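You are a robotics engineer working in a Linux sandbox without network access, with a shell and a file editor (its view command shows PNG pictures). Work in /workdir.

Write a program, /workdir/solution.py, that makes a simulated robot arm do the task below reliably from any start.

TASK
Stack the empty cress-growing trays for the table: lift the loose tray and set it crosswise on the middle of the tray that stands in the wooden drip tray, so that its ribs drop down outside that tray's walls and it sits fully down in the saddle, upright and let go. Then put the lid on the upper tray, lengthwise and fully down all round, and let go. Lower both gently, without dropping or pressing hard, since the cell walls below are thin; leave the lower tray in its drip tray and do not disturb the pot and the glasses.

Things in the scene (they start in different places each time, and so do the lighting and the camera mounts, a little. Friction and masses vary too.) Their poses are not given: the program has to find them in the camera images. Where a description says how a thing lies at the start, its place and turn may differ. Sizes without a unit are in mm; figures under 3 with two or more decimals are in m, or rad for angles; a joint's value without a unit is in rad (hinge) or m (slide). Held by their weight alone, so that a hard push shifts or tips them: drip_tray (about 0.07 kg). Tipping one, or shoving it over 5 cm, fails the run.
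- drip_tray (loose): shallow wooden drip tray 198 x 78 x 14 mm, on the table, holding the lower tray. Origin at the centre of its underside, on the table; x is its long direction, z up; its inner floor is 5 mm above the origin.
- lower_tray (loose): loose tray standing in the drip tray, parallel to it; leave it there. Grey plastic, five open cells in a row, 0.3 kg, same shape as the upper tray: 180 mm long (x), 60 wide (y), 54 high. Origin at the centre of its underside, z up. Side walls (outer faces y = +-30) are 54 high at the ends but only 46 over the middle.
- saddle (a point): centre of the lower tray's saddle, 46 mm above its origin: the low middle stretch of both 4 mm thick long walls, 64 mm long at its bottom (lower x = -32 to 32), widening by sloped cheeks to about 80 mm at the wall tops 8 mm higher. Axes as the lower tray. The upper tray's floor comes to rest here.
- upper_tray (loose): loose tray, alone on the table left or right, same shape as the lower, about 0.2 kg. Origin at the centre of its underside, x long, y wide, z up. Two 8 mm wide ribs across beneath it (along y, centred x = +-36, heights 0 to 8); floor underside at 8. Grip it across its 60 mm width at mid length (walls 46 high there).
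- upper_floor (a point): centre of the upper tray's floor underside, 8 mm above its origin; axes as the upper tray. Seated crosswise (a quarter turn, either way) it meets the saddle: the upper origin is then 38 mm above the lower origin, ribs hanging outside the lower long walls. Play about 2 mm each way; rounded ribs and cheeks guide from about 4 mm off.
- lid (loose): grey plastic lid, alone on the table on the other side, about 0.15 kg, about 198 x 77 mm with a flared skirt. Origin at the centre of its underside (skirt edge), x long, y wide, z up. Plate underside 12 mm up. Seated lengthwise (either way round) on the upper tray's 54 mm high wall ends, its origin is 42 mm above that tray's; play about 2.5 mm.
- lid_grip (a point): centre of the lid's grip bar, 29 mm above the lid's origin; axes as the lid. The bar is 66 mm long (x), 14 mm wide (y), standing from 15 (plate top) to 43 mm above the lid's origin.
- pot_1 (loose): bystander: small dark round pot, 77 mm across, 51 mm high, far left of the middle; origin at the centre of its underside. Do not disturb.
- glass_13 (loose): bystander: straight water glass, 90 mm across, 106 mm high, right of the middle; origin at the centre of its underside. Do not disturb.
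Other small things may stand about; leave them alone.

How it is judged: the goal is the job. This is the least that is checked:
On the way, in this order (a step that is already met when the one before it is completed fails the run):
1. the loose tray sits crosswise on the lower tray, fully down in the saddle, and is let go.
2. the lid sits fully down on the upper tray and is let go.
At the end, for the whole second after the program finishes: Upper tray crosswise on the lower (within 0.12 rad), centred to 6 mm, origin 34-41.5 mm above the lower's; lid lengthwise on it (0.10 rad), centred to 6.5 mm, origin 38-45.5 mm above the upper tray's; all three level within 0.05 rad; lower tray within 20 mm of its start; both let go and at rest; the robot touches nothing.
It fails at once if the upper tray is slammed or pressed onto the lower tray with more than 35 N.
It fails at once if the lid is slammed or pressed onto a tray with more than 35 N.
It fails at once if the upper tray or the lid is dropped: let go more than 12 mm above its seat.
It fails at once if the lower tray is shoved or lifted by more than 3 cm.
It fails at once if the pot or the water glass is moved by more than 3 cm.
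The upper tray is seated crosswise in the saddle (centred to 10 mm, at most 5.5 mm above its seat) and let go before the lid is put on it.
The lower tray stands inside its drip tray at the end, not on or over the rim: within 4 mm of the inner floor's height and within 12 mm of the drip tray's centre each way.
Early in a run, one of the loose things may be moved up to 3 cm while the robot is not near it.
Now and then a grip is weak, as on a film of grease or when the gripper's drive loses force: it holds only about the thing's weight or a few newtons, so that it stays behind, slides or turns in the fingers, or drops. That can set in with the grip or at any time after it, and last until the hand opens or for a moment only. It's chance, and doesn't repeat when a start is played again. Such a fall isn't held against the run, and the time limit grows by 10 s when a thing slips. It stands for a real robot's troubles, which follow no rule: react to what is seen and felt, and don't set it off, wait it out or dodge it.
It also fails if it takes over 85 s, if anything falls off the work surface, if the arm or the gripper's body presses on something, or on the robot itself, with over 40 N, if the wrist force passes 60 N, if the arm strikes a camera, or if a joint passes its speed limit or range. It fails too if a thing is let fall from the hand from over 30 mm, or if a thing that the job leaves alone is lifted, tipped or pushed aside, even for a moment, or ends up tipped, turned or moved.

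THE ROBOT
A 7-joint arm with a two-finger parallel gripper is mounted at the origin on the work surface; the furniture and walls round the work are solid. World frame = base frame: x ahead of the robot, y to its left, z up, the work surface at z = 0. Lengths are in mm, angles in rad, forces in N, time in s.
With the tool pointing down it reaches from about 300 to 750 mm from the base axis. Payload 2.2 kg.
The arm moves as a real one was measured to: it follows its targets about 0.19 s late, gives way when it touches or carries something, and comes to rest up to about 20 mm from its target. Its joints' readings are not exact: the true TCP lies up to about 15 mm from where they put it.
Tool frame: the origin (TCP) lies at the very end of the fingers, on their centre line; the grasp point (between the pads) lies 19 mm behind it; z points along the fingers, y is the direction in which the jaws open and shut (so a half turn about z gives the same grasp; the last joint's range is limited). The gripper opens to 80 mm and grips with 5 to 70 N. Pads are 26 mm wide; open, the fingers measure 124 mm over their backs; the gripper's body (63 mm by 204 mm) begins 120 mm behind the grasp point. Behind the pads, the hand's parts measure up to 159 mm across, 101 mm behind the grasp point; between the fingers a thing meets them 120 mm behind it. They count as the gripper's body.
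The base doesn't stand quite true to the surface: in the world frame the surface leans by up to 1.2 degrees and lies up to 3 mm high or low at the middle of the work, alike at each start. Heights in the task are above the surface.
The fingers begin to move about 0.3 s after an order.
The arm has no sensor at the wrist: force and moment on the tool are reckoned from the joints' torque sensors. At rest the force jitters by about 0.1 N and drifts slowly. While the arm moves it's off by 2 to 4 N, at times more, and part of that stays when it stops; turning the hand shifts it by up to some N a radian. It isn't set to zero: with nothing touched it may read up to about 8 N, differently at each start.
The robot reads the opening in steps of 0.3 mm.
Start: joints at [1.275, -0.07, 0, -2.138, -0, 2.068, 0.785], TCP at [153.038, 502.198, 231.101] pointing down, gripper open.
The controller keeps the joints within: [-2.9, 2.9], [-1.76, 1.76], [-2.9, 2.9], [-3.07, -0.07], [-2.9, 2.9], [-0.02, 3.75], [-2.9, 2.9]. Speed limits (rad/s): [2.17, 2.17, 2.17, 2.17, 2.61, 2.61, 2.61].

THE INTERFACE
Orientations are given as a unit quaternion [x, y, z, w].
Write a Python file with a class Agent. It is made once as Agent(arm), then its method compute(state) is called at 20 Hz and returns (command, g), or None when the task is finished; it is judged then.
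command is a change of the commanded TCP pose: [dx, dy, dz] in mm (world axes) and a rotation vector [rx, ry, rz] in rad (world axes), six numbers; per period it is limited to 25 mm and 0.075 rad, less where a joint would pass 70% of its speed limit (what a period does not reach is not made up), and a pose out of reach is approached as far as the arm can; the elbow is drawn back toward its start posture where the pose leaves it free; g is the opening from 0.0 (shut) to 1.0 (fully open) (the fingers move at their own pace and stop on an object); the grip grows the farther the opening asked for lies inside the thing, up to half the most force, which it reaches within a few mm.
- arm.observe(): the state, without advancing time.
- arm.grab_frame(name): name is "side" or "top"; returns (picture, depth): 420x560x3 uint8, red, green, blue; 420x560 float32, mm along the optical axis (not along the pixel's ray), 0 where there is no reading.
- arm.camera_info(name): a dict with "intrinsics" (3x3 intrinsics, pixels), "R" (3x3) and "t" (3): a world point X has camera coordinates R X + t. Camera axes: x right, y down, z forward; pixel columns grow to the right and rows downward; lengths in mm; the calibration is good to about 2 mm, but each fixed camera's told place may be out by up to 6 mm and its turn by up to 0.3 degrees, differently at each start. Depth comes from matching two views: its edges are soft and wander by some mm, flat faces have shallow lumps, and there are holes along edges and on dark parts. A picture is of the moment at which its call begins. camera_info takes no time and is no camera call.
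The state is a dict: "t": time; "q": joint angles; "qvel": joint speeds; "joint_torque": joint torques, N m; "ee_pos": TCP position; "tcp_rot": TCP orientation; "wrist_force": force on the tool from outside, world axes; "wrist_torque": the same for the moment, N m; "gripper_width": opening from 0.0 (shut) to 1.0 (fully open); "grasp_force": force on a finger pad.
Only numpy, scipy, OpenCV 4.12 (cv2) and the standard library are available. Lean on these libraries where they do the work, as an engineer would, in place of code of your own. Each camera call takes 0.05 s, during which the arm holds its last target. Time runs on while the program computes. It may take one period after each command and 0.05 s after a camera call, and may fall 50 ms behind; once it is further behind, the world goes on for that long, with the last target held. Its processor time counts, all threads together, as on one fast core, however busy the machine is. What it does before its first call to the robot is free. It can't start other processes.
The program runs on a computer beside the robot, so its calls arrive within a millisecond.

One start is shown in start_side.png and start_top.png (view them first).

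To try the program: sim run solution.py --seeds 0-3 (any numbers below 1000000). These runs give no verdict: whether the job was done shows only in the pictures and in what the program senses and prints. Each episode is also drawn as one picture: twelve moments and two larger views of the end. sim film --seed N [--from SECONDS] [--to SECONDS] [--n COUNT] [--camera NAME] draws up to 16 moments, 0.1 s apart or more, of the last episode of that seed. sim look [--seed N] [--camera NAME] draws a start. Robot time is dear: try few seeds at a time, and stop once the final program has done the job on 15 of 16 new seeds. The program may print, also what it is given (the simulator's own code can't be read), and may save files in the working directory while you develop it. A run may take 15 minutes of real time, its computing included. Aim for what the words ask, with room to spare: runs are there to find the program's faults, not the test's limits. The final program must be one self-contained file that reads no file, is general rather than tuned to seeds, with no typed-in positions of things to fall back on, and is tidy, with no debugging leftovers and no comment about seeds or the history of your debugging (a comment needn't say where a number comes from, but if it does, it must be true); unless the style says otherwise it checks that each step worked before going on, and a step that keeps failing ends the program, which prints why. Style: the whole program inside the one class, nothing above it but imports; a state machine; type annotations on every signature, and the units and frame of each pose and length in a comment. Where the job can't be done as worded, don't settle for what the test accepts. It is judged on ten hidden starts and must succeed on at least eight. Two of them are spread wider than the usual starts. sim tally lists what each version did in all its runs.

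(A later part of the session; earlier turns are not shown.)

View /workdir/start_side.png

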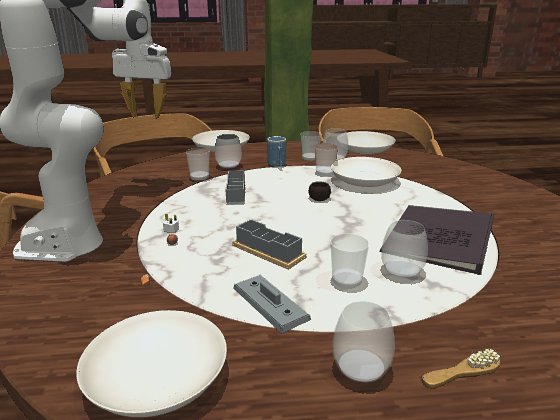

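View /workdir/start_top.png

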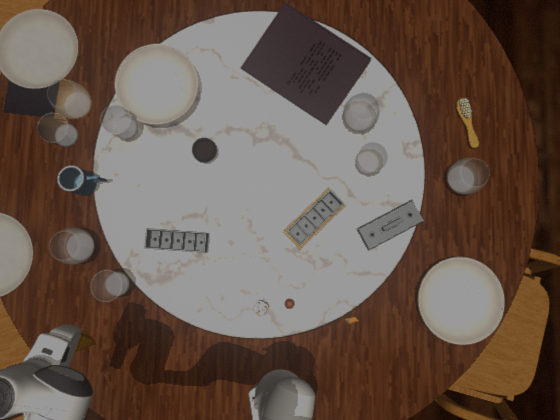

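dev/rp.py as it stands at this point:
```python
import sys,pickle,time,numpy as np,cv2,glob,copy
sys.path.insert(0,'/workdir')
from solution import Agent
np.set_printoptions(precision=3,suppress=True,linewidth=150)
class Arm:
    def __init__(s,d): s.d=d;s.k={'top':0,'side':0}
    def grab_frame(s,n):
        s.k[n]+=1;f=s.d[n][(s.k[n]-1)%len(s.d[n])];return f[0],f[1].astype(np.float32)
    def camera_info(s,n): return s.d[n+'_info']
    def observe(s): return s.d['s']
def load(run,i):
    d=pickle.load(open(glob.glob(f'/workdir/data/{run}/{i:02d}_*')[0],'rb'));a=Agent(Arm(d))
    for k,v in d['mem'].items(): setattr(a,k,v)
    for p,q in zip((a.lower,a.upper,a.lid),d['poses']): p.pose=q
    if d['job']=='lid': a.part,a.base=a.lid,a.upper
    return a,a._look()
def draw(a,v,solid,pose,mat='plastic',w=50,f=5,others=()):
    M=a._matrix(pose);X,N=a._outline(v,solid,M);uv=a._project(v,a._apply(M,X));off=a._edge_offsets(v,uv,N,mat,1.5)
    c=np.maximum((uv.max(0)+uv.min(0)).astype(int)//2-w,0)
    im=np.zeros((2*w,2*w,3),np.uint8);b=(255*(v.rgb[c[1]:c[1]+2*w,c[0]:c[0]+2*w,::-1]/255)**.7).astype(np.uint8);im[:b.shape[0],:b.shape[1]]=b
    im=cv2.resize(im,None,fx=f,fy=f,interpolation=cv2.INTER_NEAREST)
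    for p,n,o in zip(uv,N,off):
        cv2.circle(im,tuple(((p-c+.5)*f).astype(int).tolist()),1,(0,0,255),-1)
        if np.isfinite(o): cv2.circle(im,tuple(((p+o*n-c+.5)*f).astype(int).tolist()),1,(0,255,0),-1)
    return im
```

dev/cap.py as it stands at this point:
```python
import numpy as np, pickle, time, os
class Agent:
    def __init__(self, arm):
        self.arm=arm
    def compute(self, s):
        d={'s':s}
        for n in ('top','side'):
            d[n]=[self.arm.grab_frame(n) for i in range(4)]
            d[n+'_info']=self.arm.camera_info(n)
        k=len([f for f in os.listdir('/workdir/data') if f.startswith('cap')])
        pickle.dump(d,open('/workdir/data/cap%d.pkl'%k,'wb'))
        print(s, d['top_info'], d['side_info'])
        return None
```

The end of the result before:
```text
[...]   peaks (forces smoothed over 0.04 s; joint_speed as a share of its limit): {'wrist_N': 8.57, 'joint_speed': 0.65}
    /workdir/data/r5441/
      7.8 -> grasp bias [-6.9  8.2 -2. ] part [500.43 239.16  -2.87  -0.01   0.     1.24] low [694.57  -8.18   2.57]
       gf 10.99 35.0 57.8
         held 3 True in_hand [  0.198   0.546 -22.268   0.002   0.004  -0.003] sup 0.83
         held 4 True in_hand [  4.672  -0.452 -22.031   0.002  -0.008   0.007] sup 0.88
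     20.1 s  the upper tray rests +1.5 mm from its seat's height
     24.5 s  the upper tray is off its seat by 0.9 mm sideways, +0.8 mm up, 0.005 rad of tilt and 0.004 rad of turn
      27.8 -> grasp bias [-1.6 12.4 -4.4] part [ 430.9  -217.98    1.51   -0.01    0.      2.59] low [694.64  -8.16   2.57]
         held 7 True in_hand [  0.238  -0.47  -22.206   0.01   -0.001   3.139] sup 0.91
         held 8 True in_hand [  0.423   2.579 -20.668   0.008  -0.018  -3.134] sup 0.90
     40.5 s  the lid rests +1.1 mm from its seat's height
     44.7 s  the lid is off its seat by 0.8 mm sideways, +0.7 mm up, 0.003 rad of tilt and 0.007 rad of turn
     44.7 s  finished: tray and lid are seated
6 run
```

```bash
cd /workdir; ls data/r350 data/r4393; cat > dev/d6.py <<'E'
from rp import *
rows=[]
for run,i,n in (('r350',5,'lid'),('r350',6,'lid'),('r5352',5,'upper')):
    a,v=load(run,i);p=getattr(a,n);f=a._refit(v,p,p.pose);print(run,i,p.pose,f)
    rows.append(np.vstack([draw(a,x,p.solid,f.pose,w=55,f=4) for x in v]))
a,v=load('r4393',0);a.table=a._fit_table(v[0]);C=a._candidates(v[0]);print(np.array(C),v[0].bright);print(a._identify(v[0]),a.colours)
for c in C:
    print([a._fit([v[0]],p.solid,a._on_table(*c[:2],c[5]),a.ON_TABLE,(6.,*a.NEAR)).support for p in(a.upper,a.lid)])
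cv2.imwrite('pics/a.png',np.hstack(rows))
cv2.imwrite('pics/b.png',cv2.resize(np.hstack([x.rgb[60:360,90:480,::-1] for x in v]),None,fx=2.2,fy=2.2))
E
python3 dev/d6.py
```

View /workdir/pics/a.png

View /workdir/pics/b.png

```text
data/r350:
00_calibrate.pkl
01_survey.pkl
02_approach.pkl
03_lift.pkl
04_carry.pkl
05_survey.pkl
06_approach.pkl
07_survey.pkl
08_approach.pkl
09_survey.pkl
10_approach.pkl
11_survey.pkl
12_approach.pkl
13_survey.pkl
log.pkl

data/r4393:
00_calibrate.pkl
01_calibrate.pkl
02_calibrate.pkl
03_calibrate.pkl
log.pkl
r350 5 [ 392.297 -312.467    6.753   -0.012   -0.004    3.091] Agent.Fit(pose=array([ 392.331, -312.466,    6.735,   -0.012,   -0.004,    3.091]), support=np.float64(0.6641509433962264))
r350 6 [ 392.331 -312.466    6.735   -0.012   -0.004    3.091] Agent.Fit(pose=array([ 392.505, -312.27 ,    6.735,   -0.012,   -0.004,    3.09 ]), support=np.float64(0.5297297297297298))
r5352 5 [445.846  26.96   50.37   -0.013  -0.009  -1.268] Agent.Fit(pose=array([445.104,  27.617,  45.277,   0.009,   0.055,  -1.284]), support=np.float64(0.7671232876712328))
[[ 314.466 -296.657    1.591   -0.012   -0.017    0.   ]
 [ 450.338  347.642   -3.563    0.022   -0.025    0.916]
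 [ 600.827   45.095    3.631   -0.014    0.008    0.262]
 [ 776.322 -219.899   19.813   -0.201   -0.456    2.749]
 [ 869.837 -209.899   30.101   -0.074    0.471    0.131]
 [ 650.764 -595.17    13.265    0.572   -0.077    1.44 ]] 264.2343
False {'top': {'plastic': array([0.585, 0.576, 0.57 ], dtype=float32)}, 'side': {}}
[np.float64(0.7862068965517242), np.float64(0.43283582089552236)]
[np.float64(0.15942028985507245), np.float64(0.4609375)]
[np.float64(0.89937106918239), np.float64(0.265625)]
[np.float64(0.13793103448275862), np.float64(0.0)]
[np.float64(0.0875), np.float64(0.06756756756756757)]
[np.float64(0.011904761904761904), np.float64(0.0)]
[ WARN:0@4.051] global loadsave.cpp:1063 imwrite_ Unsupported depth image for selected encoder is fallbacked to CV_8U.
```

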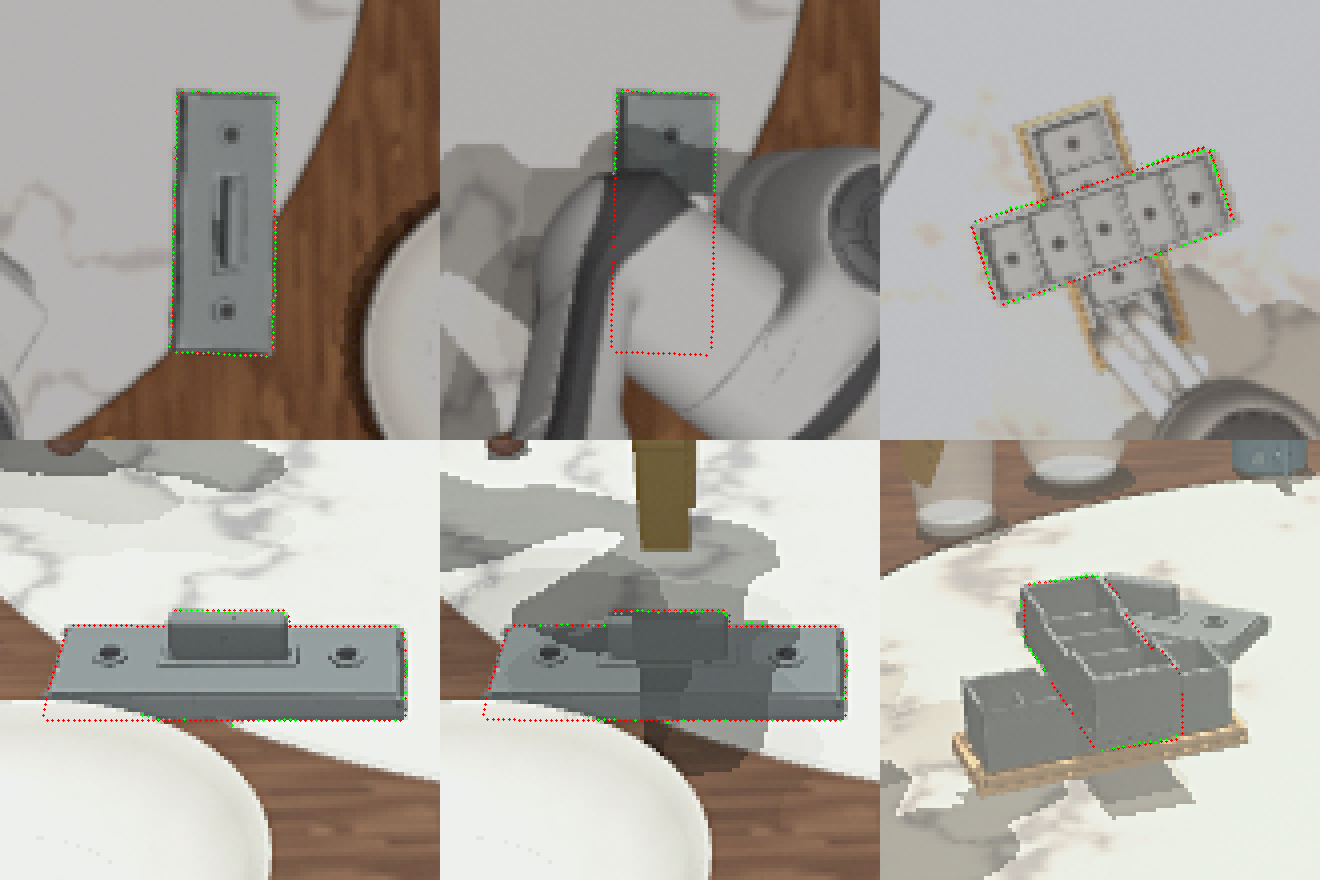

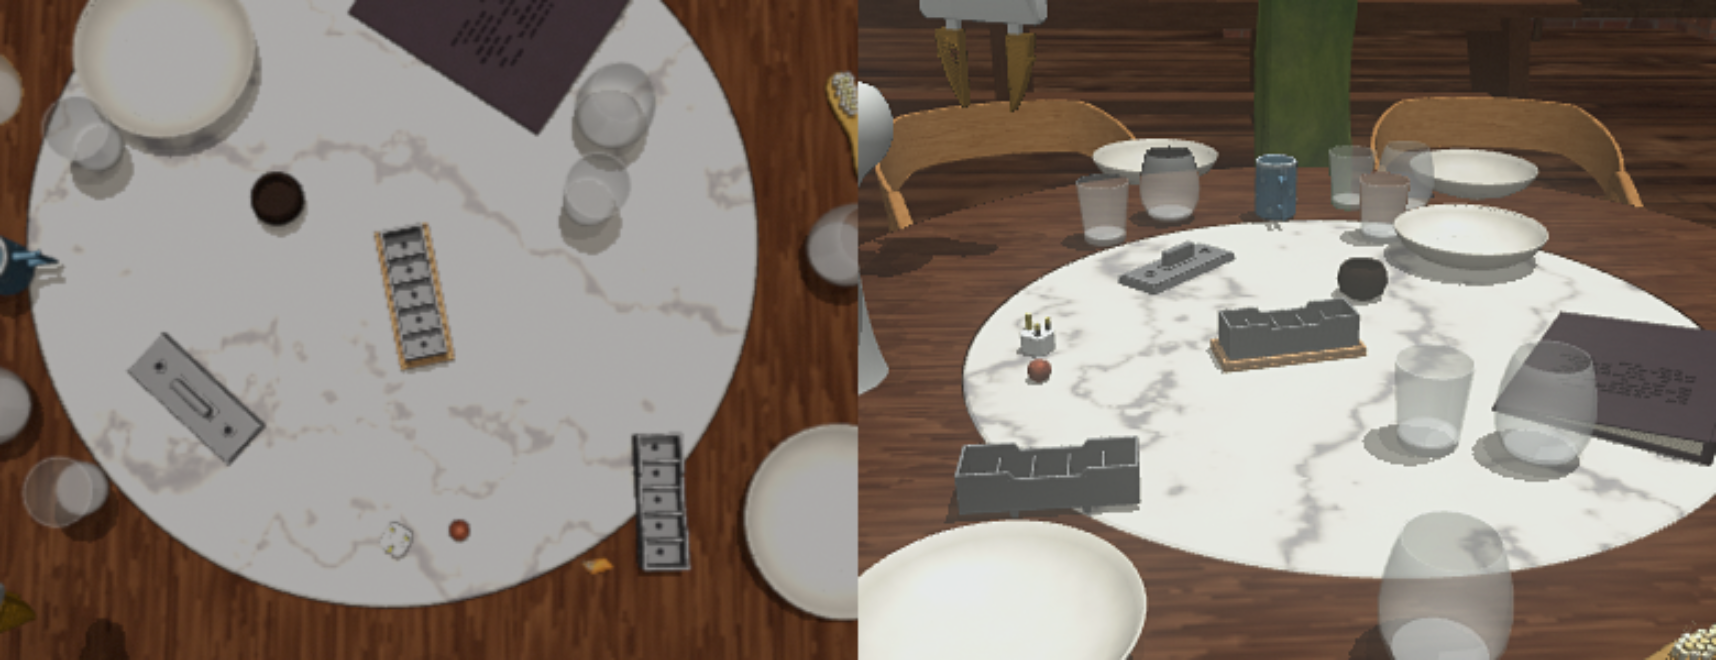

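```bash
cd /workdir; cat > dev/cap.py <<'E'
import numpy as np, pickle, os
class Agent:
    def __init__(self, arm):
        self.arm=arm
    def compute(self, s):
        d={'s':s}
        for n in ('top','side'):
            d[n]=[(f[0],f[1].astype(np.float16)) for f in (self.arm.grab_frame(n) for i in range(2))]
            d[n+'_info']=self.arm.camera_info(n)
        k=int(abs(d['top_info']['t'][1])*1000%10000); os.makedirs('/workdir/data/s',exist_ok=True)
        pickle.dump(d,open('/workdir/data/s/%d.pkl'%k,'wb')); print('id',k)
        return None
E
sim run dev/cap.py --seeds 11-34 | grep -e '^seed' -e ' id ' | paste - - | awk '{printf "%s%s ", $2,$NF}'; cat > dev/sheet.py <<'E'
import pickle,glob,cv2,numpy as np
fs=sorted(glob.glob('data/s/*.pkl'));ims=[]
for f in fs:
    d=pickle.load(open(f,'rb'));im=np.vstack([d['top'][0][0][110:330,130:430,::-1],d['side'][0][0][150:340,140:440,::-1]]).copy();cv2.putText(im,f[7:-4],(2,14),0,.5,(0,0,255));ims.append(im)
cv2.imwrite('pics/a.png',np.vstack([np.hstack(ims[i:i+6]) for i in range(0,24,6)]))
E
python3 dev/sheet.py
```

View /workdir/pics/a.png

```text
11:3245 12:1651 13:8608 14:3359 15:7861 16:590 17:1895 18:2220 19:6203 20:7523 21:4494 22:8148 23:3921 24:3807 25:8295 26:560 27:649 28:7970 29:4650 30:2931 31:3985 32:6671 33:3347 34:4156
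```

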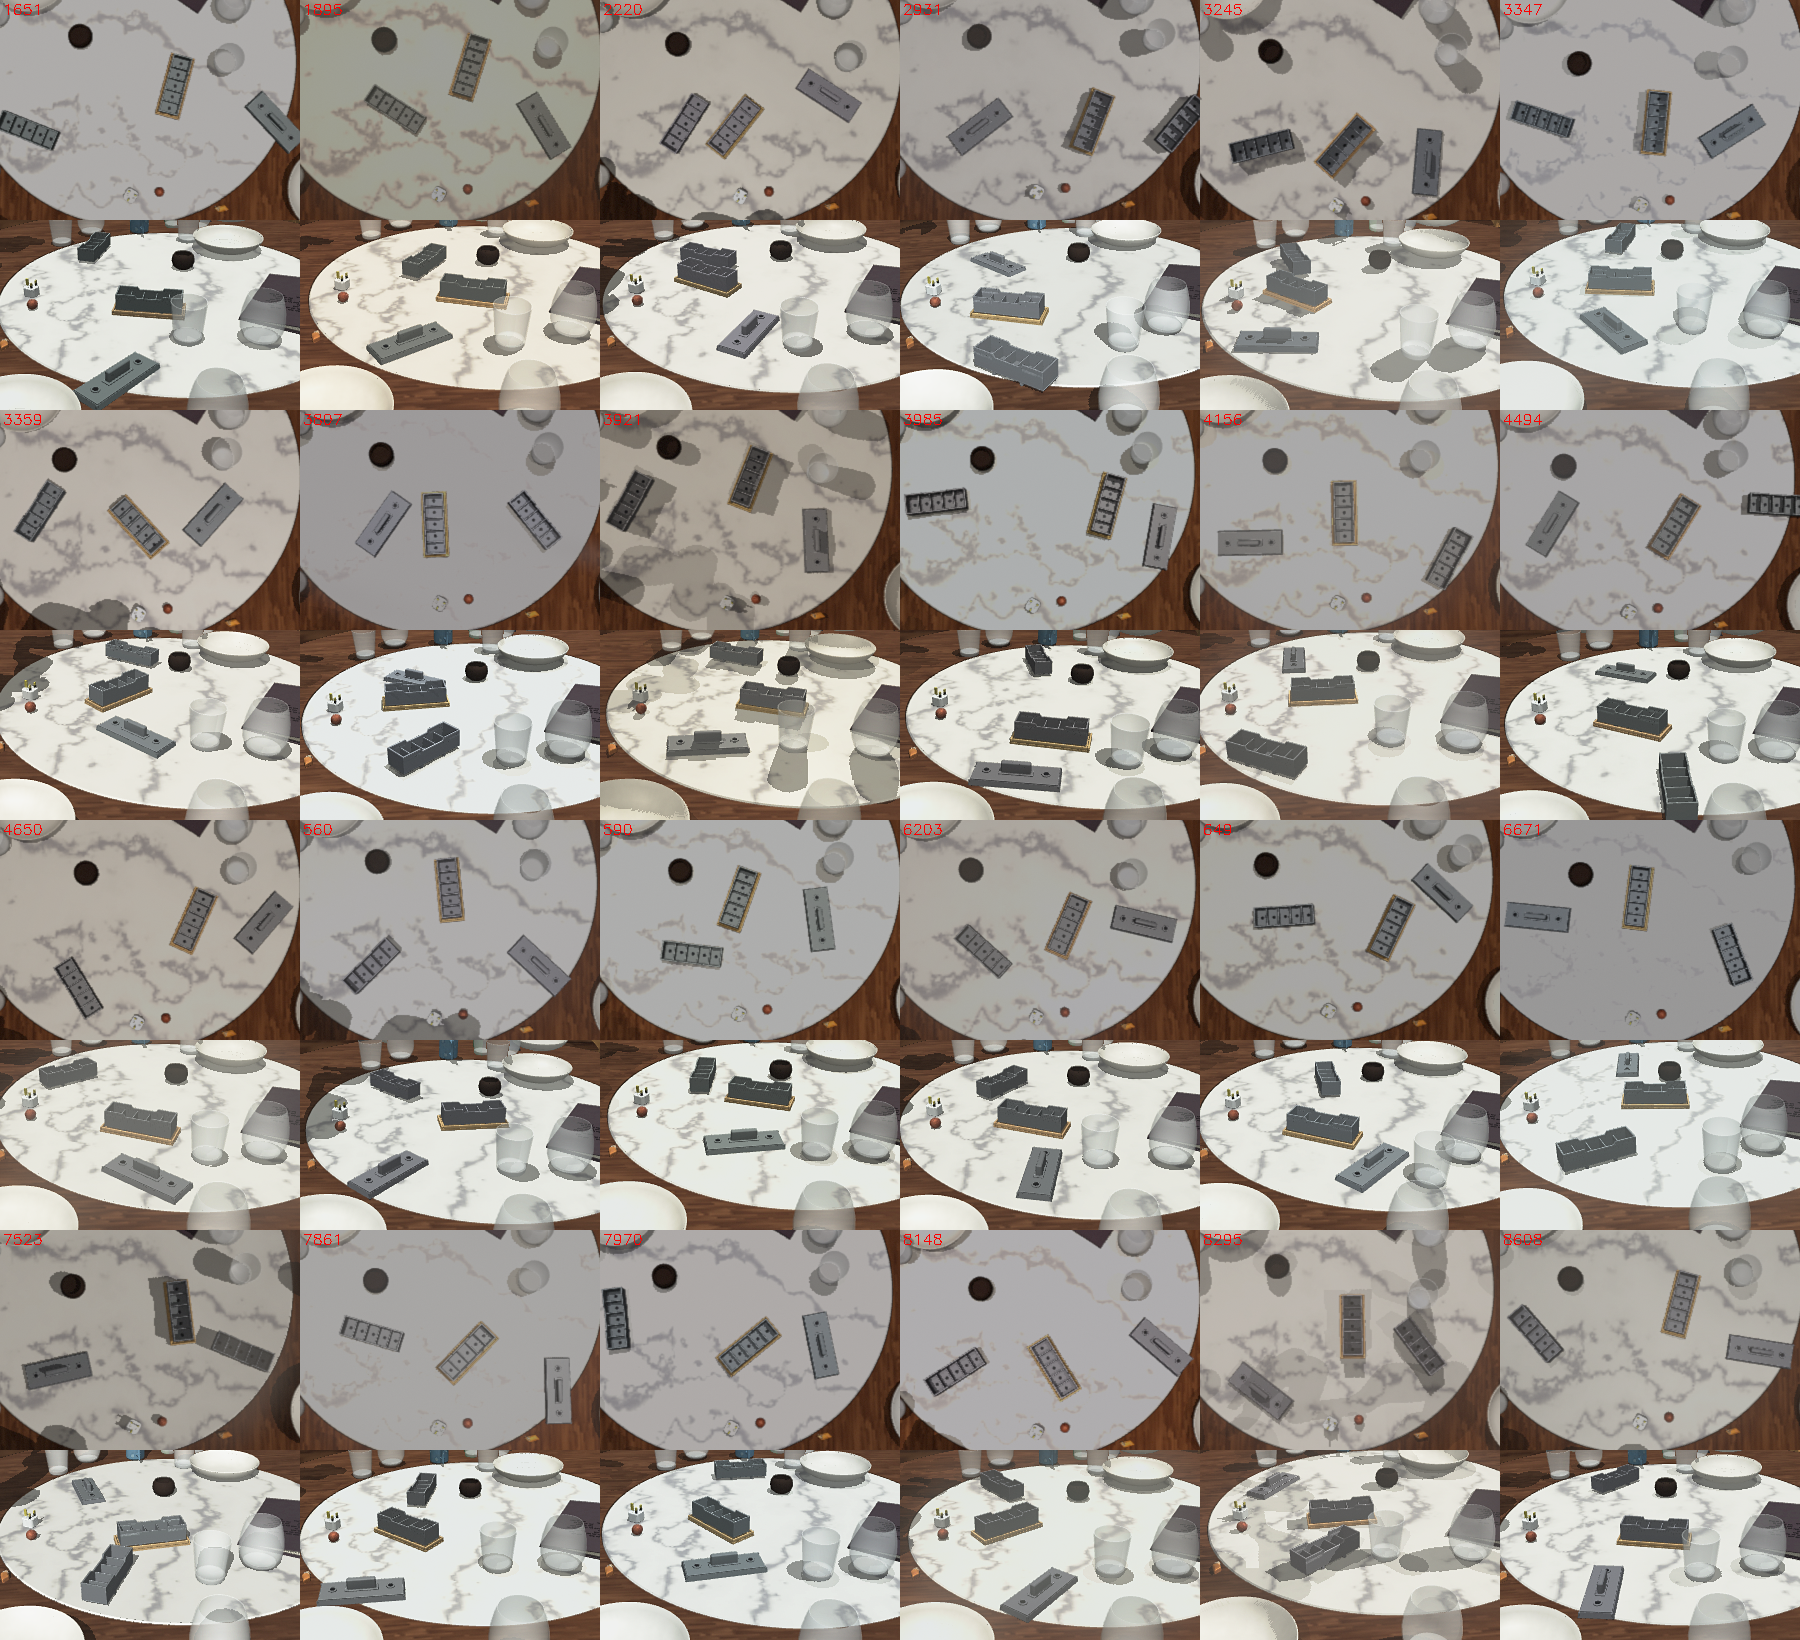

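```bash
cd /workdir; for r in data/r*; do cp $r/00_calibrate.pkl data/s/${r#data/r}.pkl; done; cat > dev/bench.py <<'E'
from rp import *
from multiprocessing import Pool
def one(f):
    d=pickle.load(open(f,'rb'));a=Agent(Arm(d));a._sense(d['s']);t=time.process_time()
    top,side=a._look();a.table=a._fit_table(top)
    if not a._identify(top): return f[7:-4]+' FAIL',None,None
    a._register(side);t=time.process_time()-t;o='%5s %.1fs'%(f[7:-4],t);ims=[];S=[]
    for p in(a.lower,a.upper,a.lid):
        fs=[a._fit([v],p.solid,p.pose,a.ON_TABLE,(1.5,1.5),a._others(p)) for v in(top,side)]
        dd=(fs[1].pose-fs[0].pose)
        o+=' | %4d %4d  %.2f %.2f d %4.1f %4.1f %3d'%(*p.pose[:2],fs[0].support,fs[1].support,dd[0],dd[1],dd[5]*1e3);S.append([fs[0].support,fs[1].support,abs(dd[0]),abs(dd[1])])
        ims.append([draw(a,v,p.solid,p.pose,w=50,f=3) for v in(top,side)])
    return o,np.hstack([i[k] for k in(0,1) for i in ims]),S
if __name__=='__main__':
    R=Pool(4).map(one,sorted(glob.glob('data/s/*.pkl')))
    for r in R: print(r[0])
    S=np.array([r[2] for r in R if r[2]]).reshape(-1,4);print('mean',S.mean(0),'min',S.min(0),'max',S.max(0))
    W=sorted([r for r in R if r[2]],key=lambda r:np.array(r[2])[:,:2].min())[:5];print([w[0][:5] for w in W])
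    cv2.imwrite('pics/a.png',np.vstack([w[1] for w in W]))
E
OMP_NUM_THREADS=1 python3 dev/bench.py
```

View /workdir/pics/a.png

```text
 1400 1.4s |  568   91  1.00 0.98 d  0.8 -0.0   2 |  397 -233  1.00 1.00 d -0.2  0.2  -5 |  465  348  1.00 1.00 d -0.9  0.1   3
 1651 1.4s |  591  -56  0.96 0.88 d  0.3 -0.4   0 |  443  386  1.00 0.95 d -0.3  0.5   2 |  487 -370  0.99 0.99 d  0.2  0.2   0
 1895 1.6s |  624  -34  0.94 0.98 d  1.9  0.2  -6 |  501  191  0.79 0.96 d -0.7  0.5  15 |  444 -250  1.00 0.93 d -0.7 -0.4   0
 2036 1.8s |  545  109  0.81 0.90 d  0.3  0.7   8 |  454 -265  0.85 0.84 d  0.0 -0.2   0 |  331  367  0.92 0.96 d -1.7 -0.1  -9
 2220 1.2s |  466   86  1.00 0.97 d -0.1  0.4  -6 |  476  236  0.99 1.00 d -0.6  0.3   0 |  559 -203  1.00 0.99 d  0.2  0.1  -3
 2931 0.9s |  463 -105  1.00 0.98 d  0.1 -0.8  -1 |  461 -374  0.99 0.88 d -0.1  0.5  -2 |  442  239  1.00 1.00 d -1.1  1.2   4
 3004 1.4s |  676  -61  0.99 0.92 d  1.1 -0.7   1 |  542 -272  0.98 1.00 d -0.1  0.1   0 |  428  312  1.00 1.00 d -1.9  2.1   0
 3245 1.4s |  421   40  0.99 0.94 d  0.1 -0.5  -3 |  416  285  1.00 1.00 d -0.4  1.2   0 |  374 -207  1.00 0.99 d  0.3  0.1   0
 3347 1.4s |  498   17  0.90 0.98 d  0.5 -0.2  -3 |  511  361  0.90 0.95 d -0.1  1.5   5 |  470 -212  1.00 0.99 d -0.1  0.1   0
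 3359 1.9s |  509   65  1.00 0.98 d -0.1 -0.4  -1 |  561  357  1.00 0.94 d  0.1  1.4 -16 |  542 -161  1.00 0.98 d -0.0  0.1   0
  350 1.1s |  650  -34  0.98 0.97 d  0.0 -0.3  -2 |  502  281  0.97 0.83 d  0.2  1.4  -4 |  369 -320  0.98 0.39 d -0.2 -0.8  23
 3807 1.1s |  483   88  1.00 0.96 d  0.1  0.0   0 |  497 -210  0.94 0.86 d  0.0 -0.0  -2 |  486  246  1.00 1.00 d -1.2  0.0   0
 3921 1.1s |  637    1  0.97 0.97 d  0.6 -1.0  -2 |  555  363  0.96 0.98 d -1.4  1.2 -21 |  449 -204  0.98 0.93 d  0.1  0.1   3
 3985 1.2s |  563 -158  0.92 0.93 d -0.2 -0.5   1 |  569  359  0.88 0.90 d  0.2  4.7  -2 |  468 -321  0.81 0.91 d  0.1  0.3   5
 4156 1.1s |  519   31  0.99 0.93 d  0.2  0.0  -4 |  374 -277  0.83 0.86 d -0.1  0.1  -4 |  437  319  0.79 0.40 d  1.9  2.6 -34
4393 FAIL
 4494 1.6s |  518  -59  1.00 0.92 d -0.0 -0.7  -2 |  591 -374  0.77 0.98 d  0.5  0.2 -14 |  519  316  0.80 1.00 d -0.6  1.4  -9
 4650 1.6s |  559 -106  0.95 0.97 d  0.1 -0.3   2 |  353  238  0.95 0.61 d -0.4  1.7  -2 |  555 -322  0.98 0.88 d -0.1  0.2   0
 5352 1.7s |  443   26  0.99 0.96 d  0.1 -0.2   0 |  482 -219  0.91 0.98 d -0.1 -0.1  -5 |  480  236  0.85 0.97 d -0.4  0.6  -6
 5441 1.5s |  694   -7  0.99 0.91 d  1.2 -0.6   1 |  500  237  1.00 0.77 d -0.6  0.4   0 |  445 -228  0.99 0.84 d -0.0  0.1  -1
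  560 1.5s |  638   22  0.94 0.97 d  1.4  0.5  -2 |  406  257  0.91 0.93 d -0.8  1.2  -8 |  404 -248  1.00 0.99 d -0.0 -0.1  -1
  590 1.5s |  601   58  0.94 0.96 d  0.2 -0.1   5 |  431  200  0.96 1.00 d -0.0  0.3   2 |  538 -189  0.99 0.99 d -0.2  0.0   1
 6203 1.5s |  533  -29  0.99 0.95 d  0.5 -0.7   4 |  458  228  0.95 0.90 d -0.5  2.0   3 |  535 -263  1.00 0.98 d  0.0  0.2  -6
 6436 1.5s |  701    0  0.93 0.98 d  0.2 -0.2  -2 |  436  296  0.84 0.93 d -0.8  0.5  11 |  556 -243  1.00 1.00 d  0.1 -0.1   2
  649 1.1s |  512 -123  0.99 0.93 d  0.4 -0.7  -2 |  540  203  0.99 0.90 d  0.1  5.7   2 |  627 -282  1.00 0.99 d -0.2  0.1   1
 6671 1.2s |  620   59  1.00 0.95 d  0.2 -0.3  -7 |  444 -223  0.97 0.97 d  0.0  0.1   6 |  562  368  1.00 0.93 d -0.4  0.5  -3
7523 FAIL
 7861 1.2s |  472  -18  1.00 0.93 d -0.2 -0.4   1 |  529  263  0.64 1.00 d  0.7  2.2   7 |  359 -287  0.71 0.97 d  0.0  0.1  -2
 7970 1.4s |  492   14  1.00 0.91 d  0.7 -1.5   0 |  582  407  0.89 0.91 d  0.2  1.4   6 |  494 -204  1.00 0.99 d -0.3  0.1  -1
 8148 1.7s |  445   11  1.00 0.96 d -0.6 -0.2   1 |  429  309  0.78 0.70 d  0.4 -0.0  -4 |  514 -318  0.97 0.94 d  0.2  0.2   0
8295 FAIL
 8608 1.6s |  610  -62  0.98 0.96 d  0.2 -0.3  -1 |  526  373  0.99 0.88 d  0.0  2.6  16 |  461 -297  1.00 0.98 d -0.0  0.1   1
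 9407 1.3s |  541  -43  0.99 0.90 d  0.0 -0.2  -2 |  495  327  0.98 0.93 d  0.0  0.6   7 |  542 -368  0.98 0.97 d  0.1  0.0  -1
mean [0.95  0.93  0.393 0.641] min [0.637 0.387 0.001 0.005] max [1.    1.    1.89  5.684]
['  350', ' 4156', ' 4650', ' 7861', ' 8148']
```

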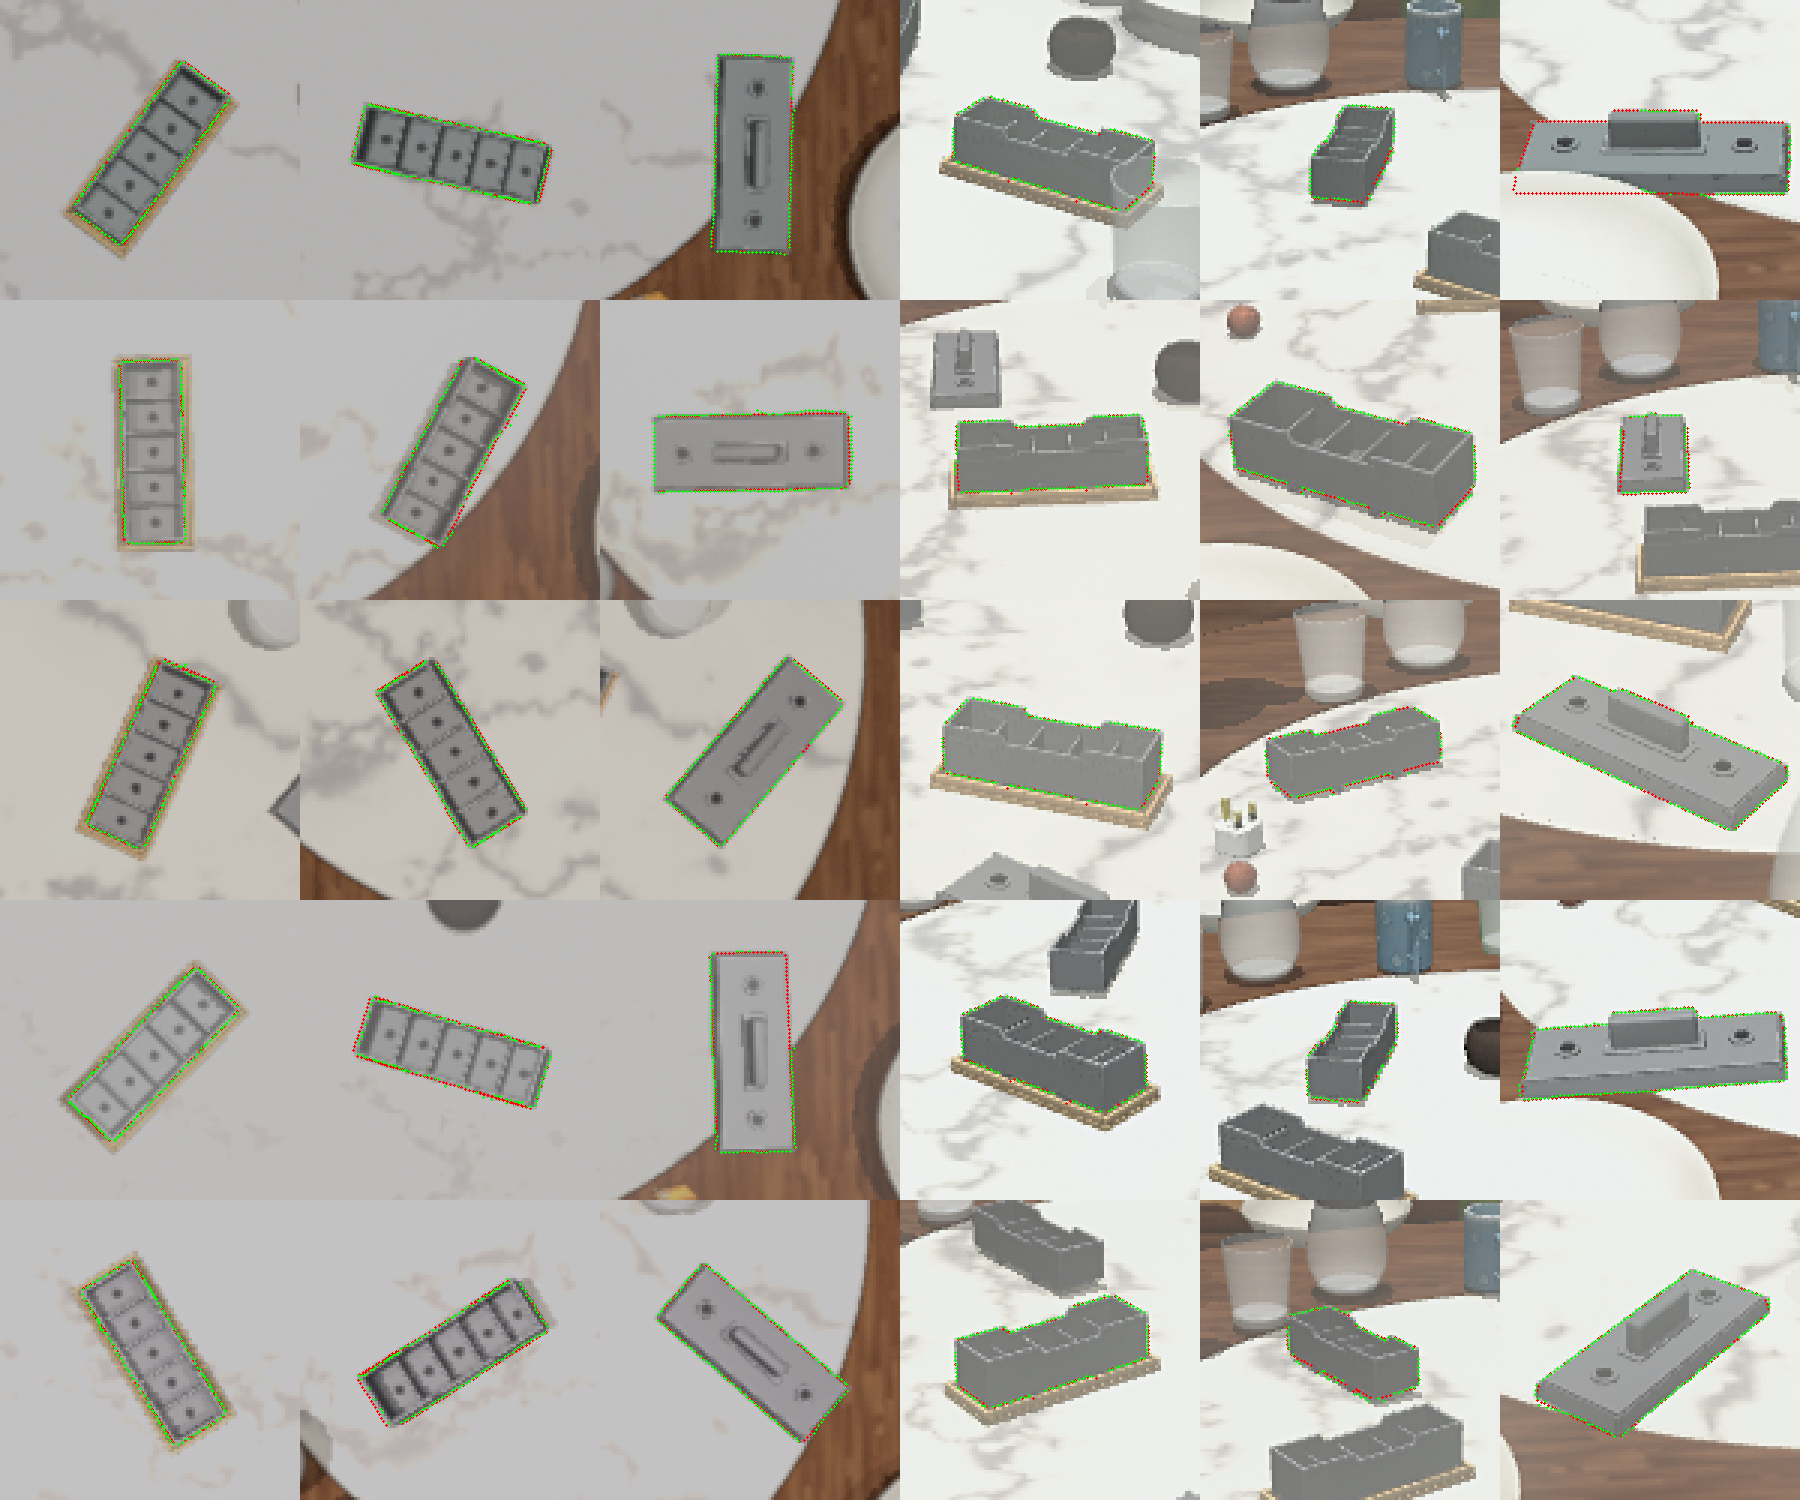

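```bash
cd /workdir; cat > dev/d7.py <<'E'
from rp import *
rows=[]
for n in sys.argv[1:]:
    d=pickle.load(open(f'data/s/{n}.pkl','rb'));a=Agent(Arm(d));a._sense(d['s']);top,side=a._look();a.table=a._fit_table(top)
    C=a._candidates(top);a._identify(top);print(n,top.colours,top.bright)
    for c in C: print(c,[round(a._fit([top],p.solid,a._on_table(*c[:2],c[5]),a.ON_TABLE,(6.,*a.NEAR)).support,2) for p in(a.upper,a.lid)])
    r=[]
    for v,sl in((top,np.s_[140:300,140:430]),(side,np.s_[165:325,160:450])):
        im=v.rgb[sl];c=np.log((im[...,2]+1)/(im[...,0]+1));c=cv2.applyColorMap(np.clip((c+.2)/.4*255,0,255).astype(np.uint8),cv2.COLORMAP_TURBO)
        r.append(np.hstack([im[...,::-1].astype(np.uint8),c]))
    rows+=r
cv2.imwrite('pics/a.png',cv2.resize(np.vstack(rows),None,fx=2.7,fy=2.7,interpolation=0))
E
python3 dev/d7.py 7523 8295
```

View /workdir/pics/a.png

```text
7523 {'plastic': array([0.577, 0.576, 0.579], dtype=float32)} 251.1129
[ 469.957 -279.166   13.817   -0.056    0.019    1.178] [np.float64(0.34), np.float64(0.34)]
[419.964 275.476   6.727  -0.035  -0.002   1.833] [np.float64(0.51), np.float64(0.98)]
[594.276 -94.421  15.85   -0.016   0.      0.131] [np.float64(1.0), np.float64(0.44)]
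[ 171.308 -640.668   29.537    1.193    0.003    1.571] [np.float64(0.0), np.float64(0.0)]
[ 644.028 -602.438   22.09     0.521    0.003    1.571] [np.float64(0.0), np.float64(0.0)]
[855.791 355.411   5.964   0.056   0.058   2.225] [np.float64(0.0), np.float64(0.0)]
8295 {'plastic': array([0.595, 0.572, 0.565], dtype=float32)} 282.85498
[ 480.148 -210.506    6.158    0.002   -0.018    0.654] [np.float64(0.78), np.float64(0.37)]
[344.667 271.199   1.201   0.003  -0.01    0.916] [np.float64(0.37), np.float64(0.49)]
[545.153  -0.042   7.45   -0.014  -0.009   0.   ] [np.float64(0.98), np.float64(0.22)]
[ 885.765 -209.316    9.238   -0.014    0.522    0.   ] [np.float64(0.07), np.float64(0.02)]
[ 380.111 -618.231   20.522    0.257    0.003    1.571] [np.float64(0.0), np.float64(0.0)]
[ 883.254 -254.745    8.052    0.041    0.42     3.011] [np.float64(0.07), np.float64(0.33)]
```

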